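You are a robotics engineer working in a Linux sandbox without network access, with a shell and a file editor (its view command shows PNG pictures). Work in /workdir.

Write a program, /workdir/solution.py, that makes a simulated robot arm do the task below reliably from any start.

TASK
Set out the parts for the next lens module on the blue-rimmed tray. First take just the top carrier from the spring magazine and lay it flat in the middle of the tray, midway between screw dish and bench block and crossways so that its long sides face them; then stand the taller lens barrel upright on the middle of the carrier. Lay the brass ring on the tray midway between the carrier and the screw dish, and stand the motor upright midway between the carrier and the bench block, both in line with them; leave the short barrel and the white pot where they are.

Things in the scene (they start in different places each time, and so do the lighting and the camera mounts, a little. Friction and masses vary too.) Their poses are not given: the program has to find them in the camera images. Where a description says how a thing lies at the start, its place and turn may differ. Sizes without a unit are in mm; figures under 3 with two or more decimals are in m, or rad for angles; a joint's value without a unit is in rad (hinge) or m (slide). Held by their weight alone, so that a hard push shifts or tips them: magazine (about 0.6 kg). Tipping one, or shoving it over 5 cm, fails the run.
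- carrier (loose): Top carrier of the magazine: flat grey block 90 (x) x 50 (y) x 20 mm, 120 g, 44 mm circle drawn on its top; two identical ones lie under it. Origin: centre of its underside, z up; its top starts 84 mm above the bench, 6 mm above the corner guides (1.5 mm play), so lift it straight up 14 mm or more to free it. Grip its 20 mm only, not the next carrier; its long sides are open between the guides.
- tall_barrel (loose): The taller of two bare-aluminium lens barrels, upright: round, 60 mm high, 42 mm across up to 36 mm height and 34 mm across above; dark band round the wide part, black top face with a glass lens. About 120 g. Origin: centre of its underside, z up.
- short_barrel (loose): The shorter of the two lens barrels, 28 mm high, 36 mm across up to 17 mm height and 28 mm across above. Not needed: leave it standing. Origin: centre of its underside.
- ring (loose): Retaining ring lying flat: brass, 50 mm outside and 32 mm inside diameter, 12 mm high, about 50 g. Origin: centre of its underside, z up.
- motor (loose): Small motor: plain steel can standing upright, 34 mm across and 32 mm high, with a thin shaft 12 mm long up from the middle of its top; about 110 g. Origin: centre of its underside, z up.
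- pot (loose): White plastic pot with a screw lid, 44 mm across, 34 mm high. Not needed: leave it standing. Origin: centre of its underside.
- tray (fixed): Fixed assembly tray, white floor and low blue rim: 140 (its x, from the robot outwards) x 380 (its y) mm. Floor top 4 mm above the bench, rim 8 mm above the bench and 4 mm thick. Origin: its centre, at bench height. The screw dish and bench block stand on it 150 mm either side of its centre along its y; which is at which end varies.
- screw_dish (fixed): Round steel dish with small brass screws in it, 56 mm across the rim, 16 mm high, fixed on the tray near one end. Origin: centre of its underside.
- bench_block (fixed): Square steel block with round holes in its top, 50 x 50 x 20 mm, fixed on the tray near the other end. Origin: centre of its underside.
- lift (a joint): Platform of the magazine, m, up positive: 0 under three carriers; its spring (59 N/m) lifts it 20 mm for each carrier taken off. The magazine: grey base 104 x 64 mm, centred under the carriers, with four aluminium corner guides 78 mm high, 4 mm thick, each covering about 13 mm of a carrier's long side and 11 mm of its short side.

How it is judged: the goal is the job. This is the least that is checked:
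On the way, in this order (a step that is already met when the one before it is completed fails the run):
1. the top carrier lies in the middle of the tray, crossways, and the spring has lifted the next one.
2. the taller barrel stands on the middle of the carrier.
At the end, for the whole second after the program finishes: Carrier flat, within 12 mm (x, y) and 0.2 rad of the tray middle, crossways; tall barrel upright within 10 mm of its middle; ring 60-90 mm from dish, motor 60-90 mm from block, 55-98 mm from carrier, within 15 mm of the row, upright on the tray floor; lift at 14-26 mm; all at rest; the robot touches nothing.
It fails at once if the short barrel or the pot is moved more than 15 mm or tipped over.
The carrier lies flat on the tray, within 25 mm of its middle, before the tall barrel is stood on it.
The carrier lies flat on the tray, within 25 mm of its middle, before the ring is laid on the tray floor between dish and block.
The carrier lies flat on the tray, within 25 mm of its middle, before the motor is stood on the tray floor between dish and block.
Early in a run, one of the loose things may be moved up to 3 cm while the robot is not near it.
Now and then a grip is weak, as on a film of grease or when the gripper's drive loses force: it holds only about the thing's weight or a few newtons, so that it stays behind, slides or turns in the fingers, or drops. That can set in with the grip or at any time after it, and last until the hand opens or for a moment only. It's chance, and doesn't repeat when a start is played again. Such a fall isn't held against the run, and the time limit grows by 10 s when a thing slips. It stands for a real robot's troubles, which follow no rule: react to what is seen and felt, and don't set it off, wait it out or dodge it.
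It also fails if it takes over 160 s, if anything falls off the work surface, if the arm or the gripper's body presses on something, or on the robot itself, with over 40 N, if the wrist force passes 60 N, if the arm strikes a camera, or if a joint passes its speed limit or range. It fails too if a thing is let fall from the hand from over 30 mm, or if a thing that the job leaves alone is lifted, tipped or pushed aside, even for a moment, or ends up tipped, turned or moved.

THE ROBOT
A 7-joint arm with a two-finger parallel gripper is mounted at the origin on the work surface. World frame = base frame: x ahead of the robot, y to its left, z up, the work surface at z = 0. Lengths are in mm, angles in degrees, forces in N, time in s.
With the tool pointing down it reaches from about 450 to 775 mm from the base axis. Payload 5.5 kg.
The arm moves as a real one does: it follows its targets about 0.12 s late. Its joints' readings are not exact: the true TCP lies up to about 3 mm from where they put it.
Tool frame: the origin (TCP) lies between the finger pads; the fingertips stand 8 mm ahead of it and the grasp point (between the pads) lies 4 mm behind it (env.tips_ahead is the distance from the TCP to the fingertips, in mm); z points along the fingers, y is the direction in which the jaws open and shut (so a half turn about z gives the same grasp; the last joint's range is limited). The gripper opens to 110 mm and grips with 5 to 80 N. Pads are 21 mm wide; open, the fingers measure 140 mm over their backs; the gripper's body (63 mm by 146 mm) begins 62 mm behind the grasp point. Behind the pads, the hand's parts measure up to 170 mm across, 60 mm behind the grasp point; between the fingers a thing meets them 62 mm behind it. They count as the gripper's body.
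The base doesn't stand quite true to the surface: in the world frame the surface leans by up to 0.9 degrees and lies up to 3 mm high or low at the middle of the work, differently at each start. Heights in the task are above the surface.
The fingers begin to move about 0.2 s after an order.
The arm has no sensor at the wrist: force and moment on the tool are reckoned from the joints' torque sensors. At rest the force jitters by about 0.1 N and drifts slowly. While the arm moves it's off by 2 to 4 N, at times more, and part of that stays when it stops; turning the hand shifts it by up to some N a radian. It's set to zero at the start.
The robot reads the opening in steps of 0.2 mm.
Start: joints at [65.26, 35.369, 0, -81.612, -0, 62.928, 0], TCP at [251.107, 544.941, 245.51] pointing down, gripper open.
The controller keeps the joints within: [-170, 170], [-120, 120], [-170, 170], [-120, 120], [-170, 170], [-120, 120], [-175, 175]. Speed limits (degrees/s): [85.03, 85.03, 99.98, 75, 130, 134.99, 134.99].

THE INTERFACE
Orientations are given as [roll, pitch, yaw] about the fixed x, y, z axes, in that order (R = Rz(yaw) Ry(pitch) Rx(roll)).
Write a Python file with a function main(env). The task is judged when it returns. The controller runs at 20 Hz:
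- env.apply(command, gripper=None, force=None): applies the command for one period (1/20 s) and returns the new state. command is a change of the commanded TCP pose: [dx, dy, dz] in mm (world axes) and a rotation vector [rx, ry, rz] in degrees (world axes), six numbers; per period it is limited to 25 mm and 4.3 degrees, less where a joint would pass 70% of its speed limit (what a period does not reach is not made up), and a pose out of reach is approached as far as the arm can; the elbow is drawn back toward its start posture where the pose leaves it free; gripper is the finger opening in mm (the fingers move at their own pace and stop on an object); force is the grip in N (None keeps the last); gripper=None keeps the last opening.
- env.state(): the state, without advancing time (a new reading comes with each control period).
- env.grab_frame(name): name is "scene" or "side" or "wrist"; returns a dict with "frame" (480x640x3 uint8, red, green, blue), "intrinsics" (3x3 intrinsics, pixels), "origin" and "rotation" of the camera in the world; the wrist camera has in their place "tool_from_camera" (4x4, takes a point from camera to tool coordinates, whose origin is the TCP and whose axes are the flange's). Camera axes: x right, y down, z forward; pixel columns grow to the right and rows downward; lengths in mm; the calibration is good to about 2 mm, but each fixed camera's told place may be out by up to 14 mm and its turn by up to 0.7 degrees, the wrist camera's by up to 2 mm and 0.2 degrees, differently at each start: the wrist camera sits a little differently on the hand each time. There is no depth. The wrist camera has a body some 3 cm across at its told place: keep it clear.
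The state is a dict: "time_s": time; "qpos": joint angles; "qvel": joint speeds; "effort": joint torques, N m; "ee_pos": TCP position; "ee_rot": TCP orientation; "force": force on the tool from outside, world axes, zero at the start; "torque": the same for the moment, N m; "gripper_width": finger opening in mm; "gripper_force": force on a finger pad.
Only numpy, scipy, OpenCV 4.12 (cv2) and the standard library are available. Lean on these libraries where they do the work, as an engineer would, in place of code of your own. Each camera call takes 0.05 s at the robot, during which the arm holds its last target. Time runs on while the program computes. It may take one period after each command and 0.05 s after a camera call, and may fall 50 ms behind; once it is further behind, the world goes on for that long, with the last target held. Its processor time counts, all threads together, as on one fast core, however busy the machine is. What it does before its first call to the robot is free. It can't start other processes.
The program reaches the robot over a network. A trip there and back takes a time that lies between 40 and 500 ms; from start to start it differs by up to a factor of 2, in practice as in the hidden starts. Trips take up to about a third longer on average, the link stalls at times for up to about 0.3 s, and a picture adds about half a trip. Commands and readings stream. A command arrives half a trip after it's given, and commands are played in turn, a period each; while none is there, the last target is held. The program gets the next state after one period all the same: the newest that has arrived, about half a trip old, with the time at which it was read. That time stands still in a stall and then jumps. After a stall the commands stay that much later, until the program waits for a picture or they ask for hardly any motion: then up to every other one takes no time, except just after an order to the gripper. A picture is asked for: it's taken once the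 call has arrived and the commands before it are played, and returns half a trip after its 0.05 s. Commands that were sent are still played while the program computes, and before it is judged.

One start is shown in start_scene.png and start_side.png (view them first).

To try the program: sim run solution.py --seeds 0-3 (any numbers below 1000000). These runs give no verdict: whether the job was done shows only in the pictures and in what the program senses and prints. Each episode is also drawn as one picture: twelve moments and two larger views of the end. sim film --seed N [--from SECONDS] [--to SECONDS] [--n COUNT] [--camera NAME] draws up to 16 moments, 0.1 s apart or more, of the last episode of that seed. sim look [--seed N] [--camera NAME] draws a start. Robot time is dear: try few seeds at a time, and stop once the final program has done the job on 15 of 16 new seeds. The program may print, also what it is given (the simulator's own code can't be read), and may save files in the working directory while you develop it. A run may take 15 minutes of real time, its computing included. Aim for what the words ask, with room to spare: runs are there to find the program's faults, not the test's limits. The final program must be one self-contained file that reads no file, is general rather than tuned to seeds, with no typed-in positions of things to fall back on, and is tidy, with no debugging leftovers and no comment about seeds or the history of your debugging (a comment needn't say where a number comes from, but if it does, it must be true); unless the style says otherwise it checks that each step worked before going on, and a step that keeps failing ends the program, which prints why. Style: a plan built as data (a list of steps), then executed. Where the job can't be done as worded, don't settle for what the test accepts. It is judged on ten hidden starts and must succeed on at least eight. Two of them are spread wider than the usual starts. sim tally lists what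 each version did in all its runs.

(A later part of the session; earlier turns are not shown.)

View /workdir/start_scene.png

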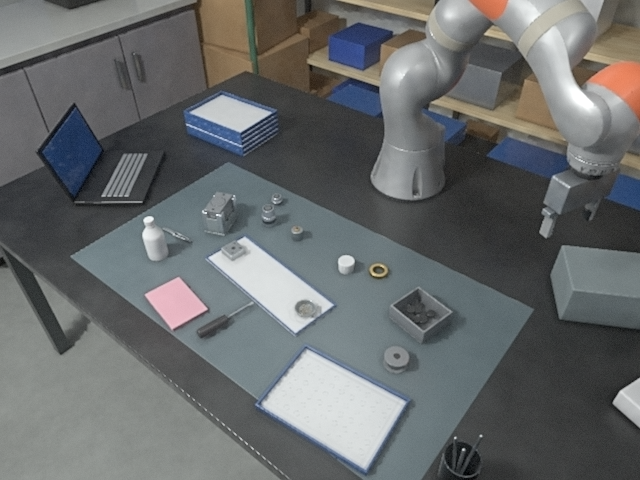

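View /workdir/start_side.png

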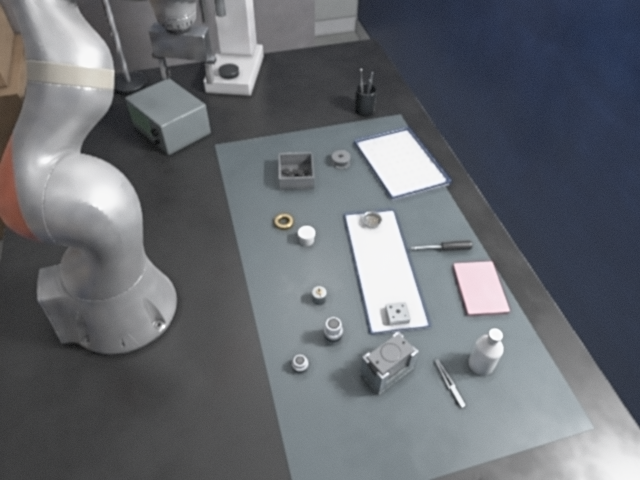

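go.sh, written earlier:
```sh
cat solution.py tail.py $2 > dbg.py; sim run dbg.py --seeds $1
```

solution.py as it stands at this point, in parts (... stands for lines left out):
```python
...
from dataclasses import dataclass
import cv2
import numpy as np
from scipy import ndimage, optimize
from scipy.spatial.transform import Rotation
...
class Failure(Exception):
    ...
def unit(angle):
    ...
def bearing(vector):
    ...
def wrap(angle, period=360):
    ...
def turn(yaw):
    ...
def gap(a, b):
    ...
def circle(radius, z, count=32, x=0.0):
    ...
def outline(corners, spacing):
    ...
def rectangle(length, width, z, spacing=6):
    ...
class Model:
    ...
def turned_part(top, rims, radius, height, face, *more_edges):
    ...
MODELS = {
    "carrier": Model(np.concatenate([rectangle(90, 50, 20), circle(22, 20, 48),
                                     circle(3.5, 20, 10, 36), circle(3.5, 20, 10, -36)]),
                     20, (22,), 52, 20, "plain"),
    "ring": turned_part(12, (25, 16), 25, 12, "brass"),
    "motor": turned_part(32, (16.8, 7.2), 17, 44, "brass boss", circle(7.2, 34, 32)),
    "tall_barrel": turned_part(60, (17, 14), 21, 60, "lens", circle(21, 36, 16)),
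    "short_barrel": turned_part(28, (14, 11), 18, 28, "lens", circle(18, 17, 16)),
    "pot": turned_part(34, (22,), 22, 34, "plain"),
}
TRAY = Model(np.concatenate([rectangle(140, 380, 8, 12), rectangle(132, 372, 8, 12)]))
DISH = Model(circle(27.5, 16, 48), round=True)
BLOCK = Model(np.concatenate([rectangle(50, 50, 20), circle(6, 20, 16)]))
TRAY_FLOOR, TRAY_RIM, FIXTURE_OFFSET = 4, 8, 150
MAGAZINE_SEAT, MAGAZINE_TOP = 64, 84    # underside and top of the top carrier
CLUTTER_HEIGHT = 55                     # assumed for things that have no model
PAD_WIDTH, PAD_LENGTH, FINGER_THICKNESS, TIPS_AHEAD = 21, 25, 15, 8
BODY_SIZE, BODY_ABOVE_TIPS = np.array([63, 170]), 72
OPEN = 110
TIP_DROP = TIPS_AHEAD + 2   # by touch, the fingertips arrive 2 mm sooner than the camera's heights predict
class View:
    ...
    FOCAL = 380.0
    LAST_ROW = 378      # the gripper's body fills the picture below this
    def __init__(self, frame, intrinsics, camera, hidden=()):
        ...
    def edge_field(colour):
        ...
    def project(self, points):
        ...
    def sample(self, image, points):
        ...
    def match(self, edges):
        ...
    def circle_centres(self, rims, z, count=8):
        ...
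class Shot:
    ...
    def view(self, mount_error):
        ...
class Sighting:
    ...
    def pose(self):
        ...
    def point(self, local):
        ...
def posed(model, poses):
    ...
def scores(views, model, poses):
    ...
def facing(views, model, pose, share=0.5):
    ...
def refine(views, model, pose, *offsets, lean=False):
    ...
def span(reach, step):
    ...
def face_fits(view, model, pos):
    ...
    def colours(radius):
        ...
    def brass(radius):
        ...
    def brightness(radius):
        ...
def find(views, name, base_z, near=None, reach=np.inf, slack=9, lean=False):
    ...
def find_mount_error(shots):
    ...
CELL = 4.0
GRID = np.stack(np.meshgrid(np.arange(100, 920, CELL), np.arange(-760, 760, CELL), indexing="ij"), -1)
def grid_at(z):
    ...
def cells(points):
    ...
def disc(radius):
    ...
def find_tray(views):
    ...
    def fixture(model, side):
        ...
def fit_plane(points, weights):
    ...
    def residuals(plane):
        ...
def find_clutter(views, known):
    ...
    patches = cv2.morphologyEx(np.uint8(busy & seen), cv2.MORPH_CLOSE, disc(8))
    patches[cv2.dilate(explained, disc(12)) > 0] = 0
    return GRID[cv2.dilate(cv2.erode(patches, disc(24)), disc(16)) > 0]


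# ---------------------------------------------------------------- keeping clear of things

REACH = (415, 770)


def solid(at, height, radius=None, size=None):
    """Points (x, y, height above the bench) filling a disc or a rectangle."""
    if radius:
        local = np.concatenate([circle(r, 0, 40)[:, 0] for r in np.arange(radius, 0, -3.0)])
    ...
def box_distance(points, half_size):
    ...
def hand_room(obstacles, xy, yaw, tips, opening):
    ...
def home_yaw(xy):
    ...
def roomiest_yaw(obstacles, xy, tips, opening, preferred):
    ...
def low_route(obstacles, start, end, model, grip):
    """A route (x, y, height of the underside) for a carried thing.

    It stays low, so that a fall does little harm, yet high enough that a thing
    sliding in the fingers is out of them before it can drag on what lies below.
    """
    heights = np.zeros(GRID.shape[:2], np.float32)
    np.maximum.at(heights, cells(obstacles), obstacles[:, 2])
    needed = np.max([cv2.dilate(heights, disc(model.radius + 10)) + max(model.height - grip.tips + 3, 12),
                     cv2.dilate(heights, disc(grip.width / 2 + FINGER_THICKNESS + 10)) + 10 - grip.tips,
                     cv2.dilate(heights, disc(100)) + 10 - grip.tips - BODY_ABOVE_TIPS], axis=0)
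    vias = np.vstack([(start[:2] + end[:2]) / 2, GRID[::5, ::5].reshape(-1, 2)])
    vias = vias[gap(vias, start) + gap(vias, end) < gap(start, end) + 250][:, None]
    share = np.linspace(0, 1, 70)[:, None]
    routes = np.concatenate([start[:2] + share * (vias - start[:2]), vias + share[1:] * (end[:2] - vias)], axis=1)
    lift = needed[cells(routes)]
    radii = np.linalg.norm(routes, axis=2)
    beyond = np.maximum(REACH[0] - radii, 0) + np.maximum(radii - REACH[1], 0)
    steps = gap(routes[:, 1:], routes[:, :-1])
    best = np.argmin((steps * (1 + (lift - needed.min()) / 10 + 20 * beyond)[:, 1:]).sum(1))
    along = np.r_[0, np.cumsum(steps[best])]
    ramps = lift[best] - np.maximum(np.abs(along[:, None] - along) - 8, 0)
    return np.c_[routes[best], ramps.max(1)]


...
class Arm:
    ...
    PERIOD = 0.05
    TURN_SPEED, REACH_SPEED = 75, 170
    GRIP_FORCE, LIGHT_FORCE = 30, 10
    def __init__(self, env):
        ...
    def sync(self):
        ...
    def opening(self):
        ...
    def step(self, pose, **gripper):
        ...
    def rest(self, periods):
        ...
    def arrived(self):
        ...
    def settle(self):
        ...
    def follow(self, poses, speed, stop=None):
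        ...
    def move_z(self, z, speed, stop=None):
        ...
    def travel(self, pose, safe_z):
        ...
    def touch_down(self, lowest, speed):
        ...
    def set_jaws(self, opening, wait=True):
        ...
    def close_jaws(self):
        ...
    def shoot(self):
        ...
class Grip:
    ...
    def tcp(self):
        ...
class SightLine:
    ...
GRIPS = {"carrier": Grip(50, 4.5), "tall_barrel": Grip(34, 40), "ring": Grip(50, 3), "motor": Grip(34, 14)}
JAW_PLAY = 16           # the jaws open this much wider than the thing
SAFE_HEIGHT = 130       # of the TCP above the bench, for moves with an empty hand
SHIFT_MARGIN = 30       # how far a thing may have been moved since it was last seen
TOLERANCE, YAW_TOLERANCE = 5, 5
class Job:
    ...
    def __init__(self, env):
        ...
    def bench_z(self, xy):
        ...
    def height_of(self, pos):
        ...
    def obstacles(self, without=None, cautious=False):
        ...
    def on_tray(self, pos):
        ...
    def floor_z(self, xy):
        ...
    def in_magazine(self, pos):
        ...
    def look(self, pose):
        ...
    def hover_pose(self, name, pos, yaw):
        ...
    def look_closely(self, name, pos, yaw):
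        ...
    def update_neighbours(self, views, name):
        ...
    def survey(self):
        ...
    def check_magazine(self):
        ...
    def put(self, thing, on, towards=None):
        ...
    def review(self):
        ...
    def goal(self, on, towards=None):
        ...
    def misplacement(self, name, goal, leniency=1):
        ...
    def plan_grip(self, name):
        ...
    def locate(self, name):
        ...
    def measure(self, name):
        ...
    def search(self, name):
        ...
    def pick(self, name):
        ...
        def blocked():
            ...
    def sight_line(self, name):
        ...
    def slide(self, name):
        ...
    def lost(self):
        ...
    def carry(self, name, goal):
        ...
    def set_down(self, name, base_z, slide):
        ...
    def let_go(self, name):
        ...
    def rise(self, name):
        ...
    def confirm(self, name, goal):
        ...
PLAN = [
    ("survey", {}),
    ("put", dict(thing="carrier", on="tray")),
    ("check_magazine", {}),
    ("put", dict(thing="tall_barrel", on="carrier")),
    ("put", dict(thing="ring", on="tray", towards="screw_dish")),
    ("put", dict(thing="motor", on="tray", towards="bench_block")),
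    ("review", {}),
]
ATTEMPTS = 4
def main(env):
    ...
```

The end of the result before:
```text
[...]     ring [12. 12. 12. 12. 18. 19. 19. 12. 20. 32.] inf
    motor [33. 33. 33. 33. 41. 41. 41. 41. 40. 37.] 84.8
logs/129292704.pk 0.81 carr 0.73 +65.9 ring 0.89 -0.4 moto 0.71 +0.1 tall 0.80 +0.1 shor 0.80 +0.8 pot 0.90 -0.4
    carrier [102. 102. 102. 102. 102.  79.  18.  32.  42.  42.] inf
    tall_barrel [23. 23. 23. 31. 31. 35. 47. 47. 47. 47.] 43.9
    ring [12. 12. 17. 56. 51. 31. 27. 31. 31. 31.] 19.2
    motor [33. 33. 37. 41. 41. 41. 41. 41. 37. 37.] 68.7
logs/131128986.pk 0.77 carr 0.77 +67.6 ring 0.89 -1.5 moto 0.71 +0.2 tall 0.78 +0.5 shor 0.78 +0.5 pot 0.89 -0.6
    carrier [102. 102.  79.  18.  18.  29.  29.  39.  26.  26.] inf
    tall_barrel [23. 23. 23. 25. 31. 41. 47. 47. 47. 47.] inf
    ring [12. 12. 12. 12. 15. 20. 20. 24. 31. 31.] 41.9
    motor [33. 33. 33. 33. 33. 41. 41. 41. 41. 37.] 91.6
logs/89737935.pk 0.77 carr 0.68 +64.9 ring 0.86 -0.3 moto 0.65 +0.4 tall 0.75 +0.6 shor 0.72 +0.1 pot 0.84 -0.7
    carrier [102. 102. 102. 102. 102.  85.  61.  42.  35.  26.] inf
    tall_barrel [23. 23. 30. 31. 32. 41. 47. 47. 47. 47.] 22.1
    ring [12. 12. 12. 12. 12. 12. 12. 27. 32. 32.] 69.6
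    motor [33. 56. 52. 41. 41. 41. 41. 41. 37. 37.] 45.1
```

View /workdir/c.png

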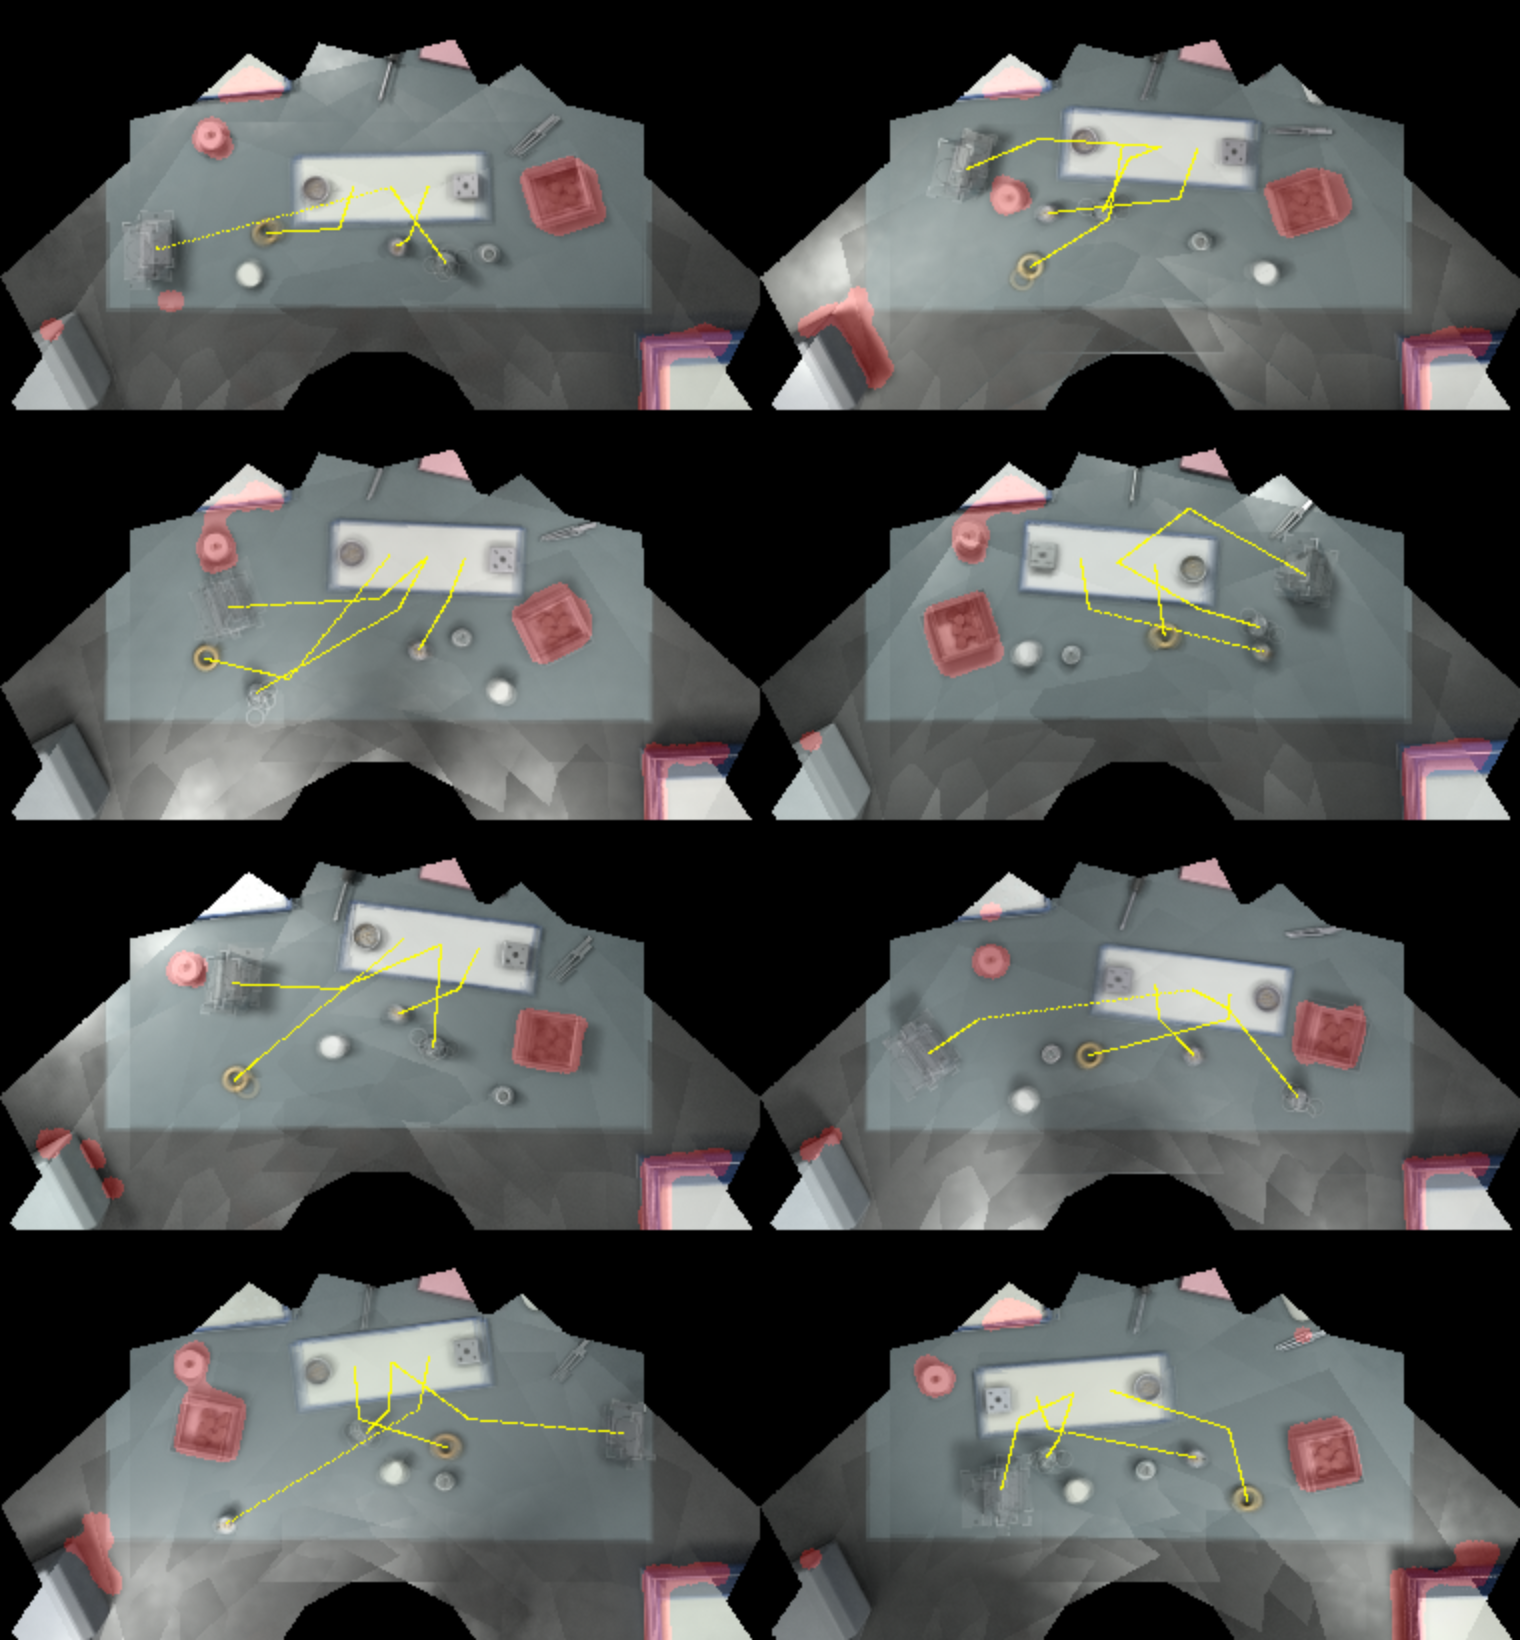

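```bash
cd /workdir; mv logs/* keep/; python3 - <<'E'
s=open('solution.py').read()
s=s.replace("np.maximum(radii - REACH[1], 0)","np.maximum(radii - radii[0, [0, -1]].max() - 10, 0)").replace("REACH[0]","LEAST_REACH").replace("REACH = (415, 770)","LEAST_REACH = 415")
open('solution.py','w').write(s)
import pickle,numpy as np
from scipy.spatial.transform import Rotation as R
r=pickle.load(open('old0.pk','rb'))[3:]
def tri(o):
    A=0;b=0
    for i,uv in o:
        _,f,s=r[i];T=np.eye(4);T[:3,:3]=R.from_euler('xyz',s['ee_rot'],degrees=True).as_matrix();T[:3,3]=s['ee_pos'];T=T@f['tool_from_camera']
        d=T[:3,:3]@np.linalg.solve(f['intrinsics'],[*uv,1]);d/=np.linalg.norm(d);M=np.eye(3)-np.outer(d,d);A=A+M;b=b+M@T[:3,3]
    return np.linalg.solve(A,b)
print('bin',tri([(3,(563,149)),(4,(332,94)),(5,(343,29))]),'spool',tri([(0,(553,90)),(1,(302,40)),(2,(50,89))]))
E
cat > drop.py <<'E'
_c=Job.carry; _done=set(); _pick=[]
def _carry(self,name,goal):
    arm=self.arm; rng=np.random.default_rng(int(abs(goal.pos[0])*1000))
    if not _pick: _pick.extend(rng.choice(list(GRIPS),2,replace=False))
    if name in _done or name not in _pick: return _c(self,name,goal)
    _done.add(name); at=rng.uniform(.15,.8)*min(gap(arm.pose,goal.pos),250); st={'n':0}; step=arm.step
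    def s(pose,**k):
        if st['n']==0 and gap(pose,goal.pos)<at: st['n']=1; k=dict(gripper=self.grip.width+6); print('   DROP',name,'h=%.0f'%(self.height_of(pose)-self.grip.tcp),(pose[:3]-self.tray.pos)@turn(self.tray.yaw))
        elif st['n']:
            st['n']+=1
            if st['n']==6 and not k: k=dict(gripper=0)
        step(pose,**k)
    arm.step=s
    try: return _c(self,name,goal)
    finally: del arm.step
Job.carry=_carry
E
sh go.sh 9-14 drop.py | cut -c1-220 | grep -v 'survey'
```

```text
bin [ 535.28613178 -407.13590624   50.65639433] spool [652.86411797 307.04073111  35.86717178]
seed 9: ran (99.4 s, 6.54 s of it while the program computed)
  peaks (forces smoothed over 0.04 s; joint_speed as a share of its limit): {'wrist_N': 18.73, 'joint_speed': 0.52}
  printed:
       [20.7] locate carrier [ 529.8 -349.3   66.3] y32.7 s0.69 h=65.4 room=inf
       [26.0] slide w=49.9 F=30 off=-0.1 1.7
       [30.5] slide w=49.9 F=30 off=-0.1 1.5
       [31.9] touch_down True at 6.3 above limit
       [34.2] confirm err [-0.4 -0.   0. ] yaw -0.4 s0.69
     34.2 s  put carrier: done
     36.8 s  check_magazine: done
       [40.1] locate tall_barrel [ 439.6 -127.4   -0.3] y0.0 s0.77 h=0.0 room=inf
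       [45.1] slide w=32.9 F=30 off=0.7 0.0
       DROP tall_barrel h=47 [29.7 17.3 98.6]
       [48.2] slide w=0.5 F=0 off=0.7 None
     50.2 s  put tall_barrel: the tall_barrel is 14 mm from its place
       [52.7] locate tall_barrel [603.3   9.1  21.7] y0.0 s0.68 h=24.5 room=inf
       [57.6] slide w=32.9 F=30 off=1.0 0.1
       [59.0] slide w=32.9 F=30 off=1.0 0.2
       [61.2] touch_down True at 2.6 above limit
       [63.2] confirm err [0.4 0.1 0. ] yaw 0.0 s0.62
     63.2 s  put tall_barrel: done
       [66.6] locate ring [462.4 277.2  -4.1] y0.0 s0.82 h=0.0 room=56
       [71.7] slide w=49.6 F=30 off=1.5 0.0
       [76.1] slide w=49.6 F=30 off=1.5 1.0
       [78.9] touch_down False at -0.2 above limit
       [81.3] confirm err [0.7 2.2 0. ] yaw -4.3 s0.79
     81.3 s  put ring: done
       [84.7] locate motor [463.5 121.3  -2.7] y0.0 s0.72 h=0.0 room=76
       [89.9] slide w=33.4 F=30 off=1.7 0.5
       DROP motor h=39 [ 24.3 -83.3  63.4]
       [92.5] slide w=0.5 F=0 off=1.7 None
       [94.6] confirm err [-2.9 -2.9  0. ] yaw -4.3 s0.60
     94.6 s  put motor: done
       [97.7] review carri [-0.5  0.5  8.4] s0.50 ring [-0.2 74.2  3.8] s0.80 motor [  1.8 -72.2   8.5] s0.58 tall_ [-1.   0.5 25.8] s0.64
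     97.7 s  review: done
    All parts are set out.
    log 108899080
seed 10: ran (108.42 s, 6.83 s of it while the program computed)
  peaks (forces smoothed over 0.04 s; joint_speed as a share of its limit): {'wrist_N': 15.36, 'joint_speed': 0.51}
  printed:
       [21.0] locate carrier [467.  242.9  66.6] y170.3 s0.78 h=64.1 room=inf
       [25.7] slide w=49.9 F=30 off=-0.8 0.3
       [30.2] slide w=49.9 F=30 off=-0.8 0.4
       [32.7] touch_down True at 0.8 above limit
       [35.1] confirm err [-0.1  0.1  0. ] yaw -0.0 s0.80
     35.1 s  put carrier: done
     37.5 s  check_magazine: done
       [40.0] locate tall_barrel [461.7  14.    1.6] y0.0 s0.82 h=0.0 room=inf
       [44.6] slide w=32.9 F=30 off=0.1 0.0
       DROP tall_barrel h=47 [47.7 -9.1 97. ]
       [47.6] slide w=0.5 F=0 off=0.1 None
     49.4 s  put tall_barrel: the tall_barrel is 35 mm from its place
       [51.8] locate tall_barrel [ 607.  -101.7   22. ] y0.0 s0.72 h=21.6 room=inf
       [56.1] slide w=32.9 F=30 off=0.8 0.0
       [57.8] slide w=32.9 F=30 off=0.8 0.0
       [60.1] touch_down False at -0.0 above limit
       [62.0] confirm err [1.6 0.1 0. ] yaw 0.0 s0.73
     62.0 s  put tall_barrel: done
       [65.0] locate ring [ 463.5 -121.7    1.1] y0.0 s0.85 h=0.0 room=90
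       [69.5] slide w=49.6 F=30 off=0.1 0.1
       [71.8] slide w=49.6 F=30 off=0.1 1.2
       [74.5] touch_down True at 1.5 above limit
       [76.6] confirm err [-0.1 -0.5  0. ] yaw 6.4 s0.83
     76.6 s  put ring: done
       [80.1] locate motor [ 391.6 -254.3    1. ] y0.0 s0.78 h=0.0 room=99
       [84.8] slide w=33.4 F=30 off=0.0 0.0
       DROP motor h=40 [ 42.5 -60.9  64.3]
       [88.9] slide w=0.5 F=0 off=0.0 None
     90.8 s  put motor: the motor is 29 mm from its place
       [93.5] locate motor [621.2 -42.3   6.2] y0.0 s0.67 h=5.6 room=23
       [98.1] slide w=33.4 F=30 off=-0.4 0.1
       [99.8] slide w=33.4 F=30 off=-0.4 0.8
       [101.8] touch_down True at 3.8 above limit
       [103.9] confirm err [-0.2  1.1  0. ] yaw 6.4 s0.76
    103.9 s  put motor: done
       [106.7] review carri [-0.6  0.1  4.9] s0.58 ring [ 0.3 74.8  1.5] s0.86 motor [ -0.5 -76.1   4.7] s0.68 tall_ [-1.5 -0.7 22.4] s0.75
    106.7 s  review: done
    All parts are set out.
    log 119065768
seed 11: ran (62.51 s, 5.78 s of it while the program computed)
  peaks (forces smoothed over 0.04 s; joint_speed as a share of its limit): {'wrist_N': 3.93, 'joint_speed': 0.41}
  printed:
       [19.4] locate carrier [ 408.7 -429.4   62.1] y159.0 s0.76 h=64.0 room=inf
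       [24.2] slide w=49.9 F=30 off=-0.4 0.4
       [29.2] slide w=49.9 F=30 off=-0.4 1.2
       [32.0] touch_down False at -0.1 above limit
       [34.2] confirm err [-0.3 -0.2  0. ] yaw -0.1 s0.74
     34.2 s  put carrier: done
     36.6 s  check_magazine: done
       [40.9] locate tall_barrel [492.2 260.7  -4.8] y0.0 s0.78 h=0.0 room=30
       [45.7] slide w=32.9 F=30 off=1.2 0.0
       DROP tall_barrel h=33 [ 71.7 -82.9  80.9]
     49.5 s  put tall_barrel: the tall_barrel fell on the way
     53.2 s  put tall_barrel: the tall_barrel was not found upright near where it was
     57.1 s  put tall_barrel: the tall_barrel was not found upright near where it was
     60.8 s  put tall_barrel: the tall_barrel was not found upright near where it was
    Stopped: 'put tall_barrel' failed 4 times.
    log 129646268
seed 12: ran (122.82 s, 8.04 s of it while the program computed)
  peaks (forces smoothed over 0.04 s; joint_speed as a share of its limit): {'wrist_N': 22.11, 'joint_speed': 0.51}
  printed:
       [20.3] locate carrier [ 384.4 -431.2   67.1] y150.8 s0.74 h=65.4 room=inf
       [25.5] slide w=49.9 F=30 off=0.3 0.0
       DROP carrier h=39 [ -0.  168.8  54.7]
     31.8 s  put carrier: the carrier fell on the way
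       [35.9] search [598.3 -35.1  22.9] y168.7 s0.74
       [38.9] locate carrier [598.7 -35.   23.3] y168.9 s0.75 h=22.1 room=93
       [43.9] slide w=49.9 F=28 off=0.5 0.1
       [46.3] slide w=49.9 F=28 off=0.5 0.0
       [48.0] touch_down True at 4.1 above limit
       [50.5] confirm err [-0.3  0.5  0. ] yaw 0.0 s0.79
     50.5 s  put carrier: done
     53.4 s  check_magazine: done
       [57.3] locate tall_barrel [479.5  11.5   0.6] y0.0 s0.76 h=0.0 room=inf
       [62.3] slide w=32.9 F=30 off=0.3 0.1
       [65.0] slide w=32.9 F=30 off=0.3 0.2
       [67.2] touch_down True at 2.7 above limit
       [69.3] confirm err [0.3 0.4 0. ] yaw 0.0 s0.71
     69.3 s  put tall_barrel: done
       [72.5] locate ring [ 452.6 -188.3    1.2] y0.0 s0.86 h=0.0 room=53
       [77.7] slide w=49.4 F=30 off=0.3 0.0
       DROP ring h=12 [122.4 216.5  26.4]
     81.1 s  put ring: the ring fell on the way
       [85.3] search [468.4 -87.4   0.4] y0.0 s0.88
       [88.0] locate ring [468.6 -87.4   0.9] y0.0 s0.85 h=0.0 room=38
       [93.2] slide w=48.9 F=30 off=0.8 0.6
       [95.8] slide w=48.9 F=30 off=0.8 1.2
       [98.2] touch_down True at 2.9 above limit
       [100.8] confirm err [ 0.5 -1.5  0. ] yaw 5.9 s0.84
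    100.8 s  put ring: done
       [105.1] locate motor [445.2 229.9  -0.3] y0.0 s0.74 h=0.0 room=22
       [110.1] slide w=33.4 F=30 off=0.6 0.0
       [113.4] slide w=33.4 F=30 off=0.6 0.0
       [115.6] touch_down True at 3.5 above limit
       [118.1] confirm err [-0.4 -0.2  0. ] yaw 5.9 s0.71
    118.1 s  put motor: done
       [121.1] review carri [-0.5 -0.1  8.2] s0.53 ring [ 0.  76.5  5.2] s0.83 motor [ -0.4 -76.    7.6] s0.65 tall_ [-0.5 -0.6 25.1] s0.67
    121.1 s  review: done
    All parts are set out.
    log 110163348
seed 13: ran (119.82 s, 8.8 s of it while the program computed)
  peaks (forces smoothed over 0.04 s; joint_speed as a share of its limit): {'wrist_N': 15.06, 'joint_speed': 0.51}
  printed:
       [22.4] locate carrier [404.  360.9  66.9] y11.2 s0.74 h=65.6 room=inf
       [27.9] slide w=49.9 F=30 off=0.0 0.1
       [32.3] slide w=49.9 F=30 off=0.0 0.4
       [33.8] touch_down True at 4.7 above limit
       [36.0] confirm err [-0.4  0.   0. ] yaw -0.4 s0.75
     36.0 s  put carrier: done
     38.6 s  check_magazine: done
       [41.2] locate tall_barrel [385.1 228.2   1.2] y0.0 s0.77 h=0.0 room=53
       [46.2] slide w=32.9 F=30 off=0.9 0.0
       DROP tall_barrel h=26 [-115.5  107.5   76.4]
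     49.9 s  put tall_barrel: the tall_barrel fell on the way
       [53.7] search [535.3 138.9   0.5] y0.0 s0.80
       [56.3] locate tall_barrel [534.5 138.6   1. ] y0.0 s0.78 h=2.2 room=inf
       [61.2] slide w=32.9 F=30 off=0.3 0.0
       [63.8] slide w=32.9 F=30 off=0.3 0.0
       [65.4] touch_down True at 4.8 above limit
       [67.3] confirm err [-0.7  0.2  0. ] yaw 0.0 s0.64
     67.3 s  put tall_barrel: done
       [70.4] locate ring [428.4  63.6   0.1] y0.0 s0.84 h=0.0 room=20
       [75.4] slide w=48.6 F=30 off=1.0 0.2
       [78.5] slide w=48.6 F=30 off=1.0 0.7
       [80.5] touch_down True at 3.7 above limit
       [82.9] confirm err [0.6 0.9 0. ] yaw 4.6 s0.83
     82.9 s  put ring: done
       [86.3] locate motor [475.8 -19.4  -0.9] y0.0 s0.77 h=0.0 room=98
       [91.3] slide w=33.4 F=30 off=1.8 0.7
       DROP motor h=41 [-57.4 -70.4  64.7]
       [94.1] slide w=0.5 F=0 off=1.8 None
     96.2 s  put motor: the motor is not to be seen at its place
    103.2 s  put motor: the motor was not found upright near where it was
    110.6 s  put motor: the motor was not found upright near where it was
    118.1 s  put motor: the motor was not found upright near where it was
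    Stopped: 'put motor' failed 4 times.
    log 127436050
seed 14: ran (60.93 s, 5.41 s of it while the program computed)
  peaks (forces smoothed over 0.04 s; joint_speed as a share of its limit): {'wrist_N': 19.53, 'joint_speed': 0.47}
  printed:
       [19.3] locate carrier [ 506.4 -380.2   66.6] y-0.6 s0.76 h=64.5 room=inf
       [24.6] slide w=49.9 F=30 off=0.2 0.9
       [29.1] slide w=49.9 F=30 off=0.2 0.0
       [31.1] touch_down True at 2.9 above limit
       [33.3] confirm err [0.1 0.1 0. ] yaw 0.0 s0.78
     33.3 s  put carrier: done
     35.9 s  check_magazine: done
       [38.5] locate tall_barrel [ 374.4 -339.6    0.8] y0.0 s0.74 h=0.0 room=56
       [43.2] slide w=32.9 F=30 off=0.5 0.0
       DROP tall_barrel h=31 [ -65.7 -111.8   81.5]
     48.0 s  put tall_barrel: the tall_barrel fell on the way
     51.7 s  put tall_barrel: the tall_barrel was not found upright near where it was
     55.5 s  put tall_barrel: the tall_barrel was not found upright near where it was
     59.3 s  put tall_barrel: the tall_barrel was not found upright near where it was
    Stopped: 'put tall_barrel' failed 4 times.
    log 106114128
seed 9 drawn, picture: /workdir/pics/film_29_9.png
seed 10 drawn, picture: /workdir/pics/film_29_10.png
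seed 11 drawn, picture: /workdir/pics/film_29_11.png
seed 12 drawn, picture: /workdir/pics/film_29_12.png
seed 13 drawn, picture: /workdir/pics/film_29_13.png
seed 14 drawn, picture: /workdir/pics/film_29_14.png
6 run
```

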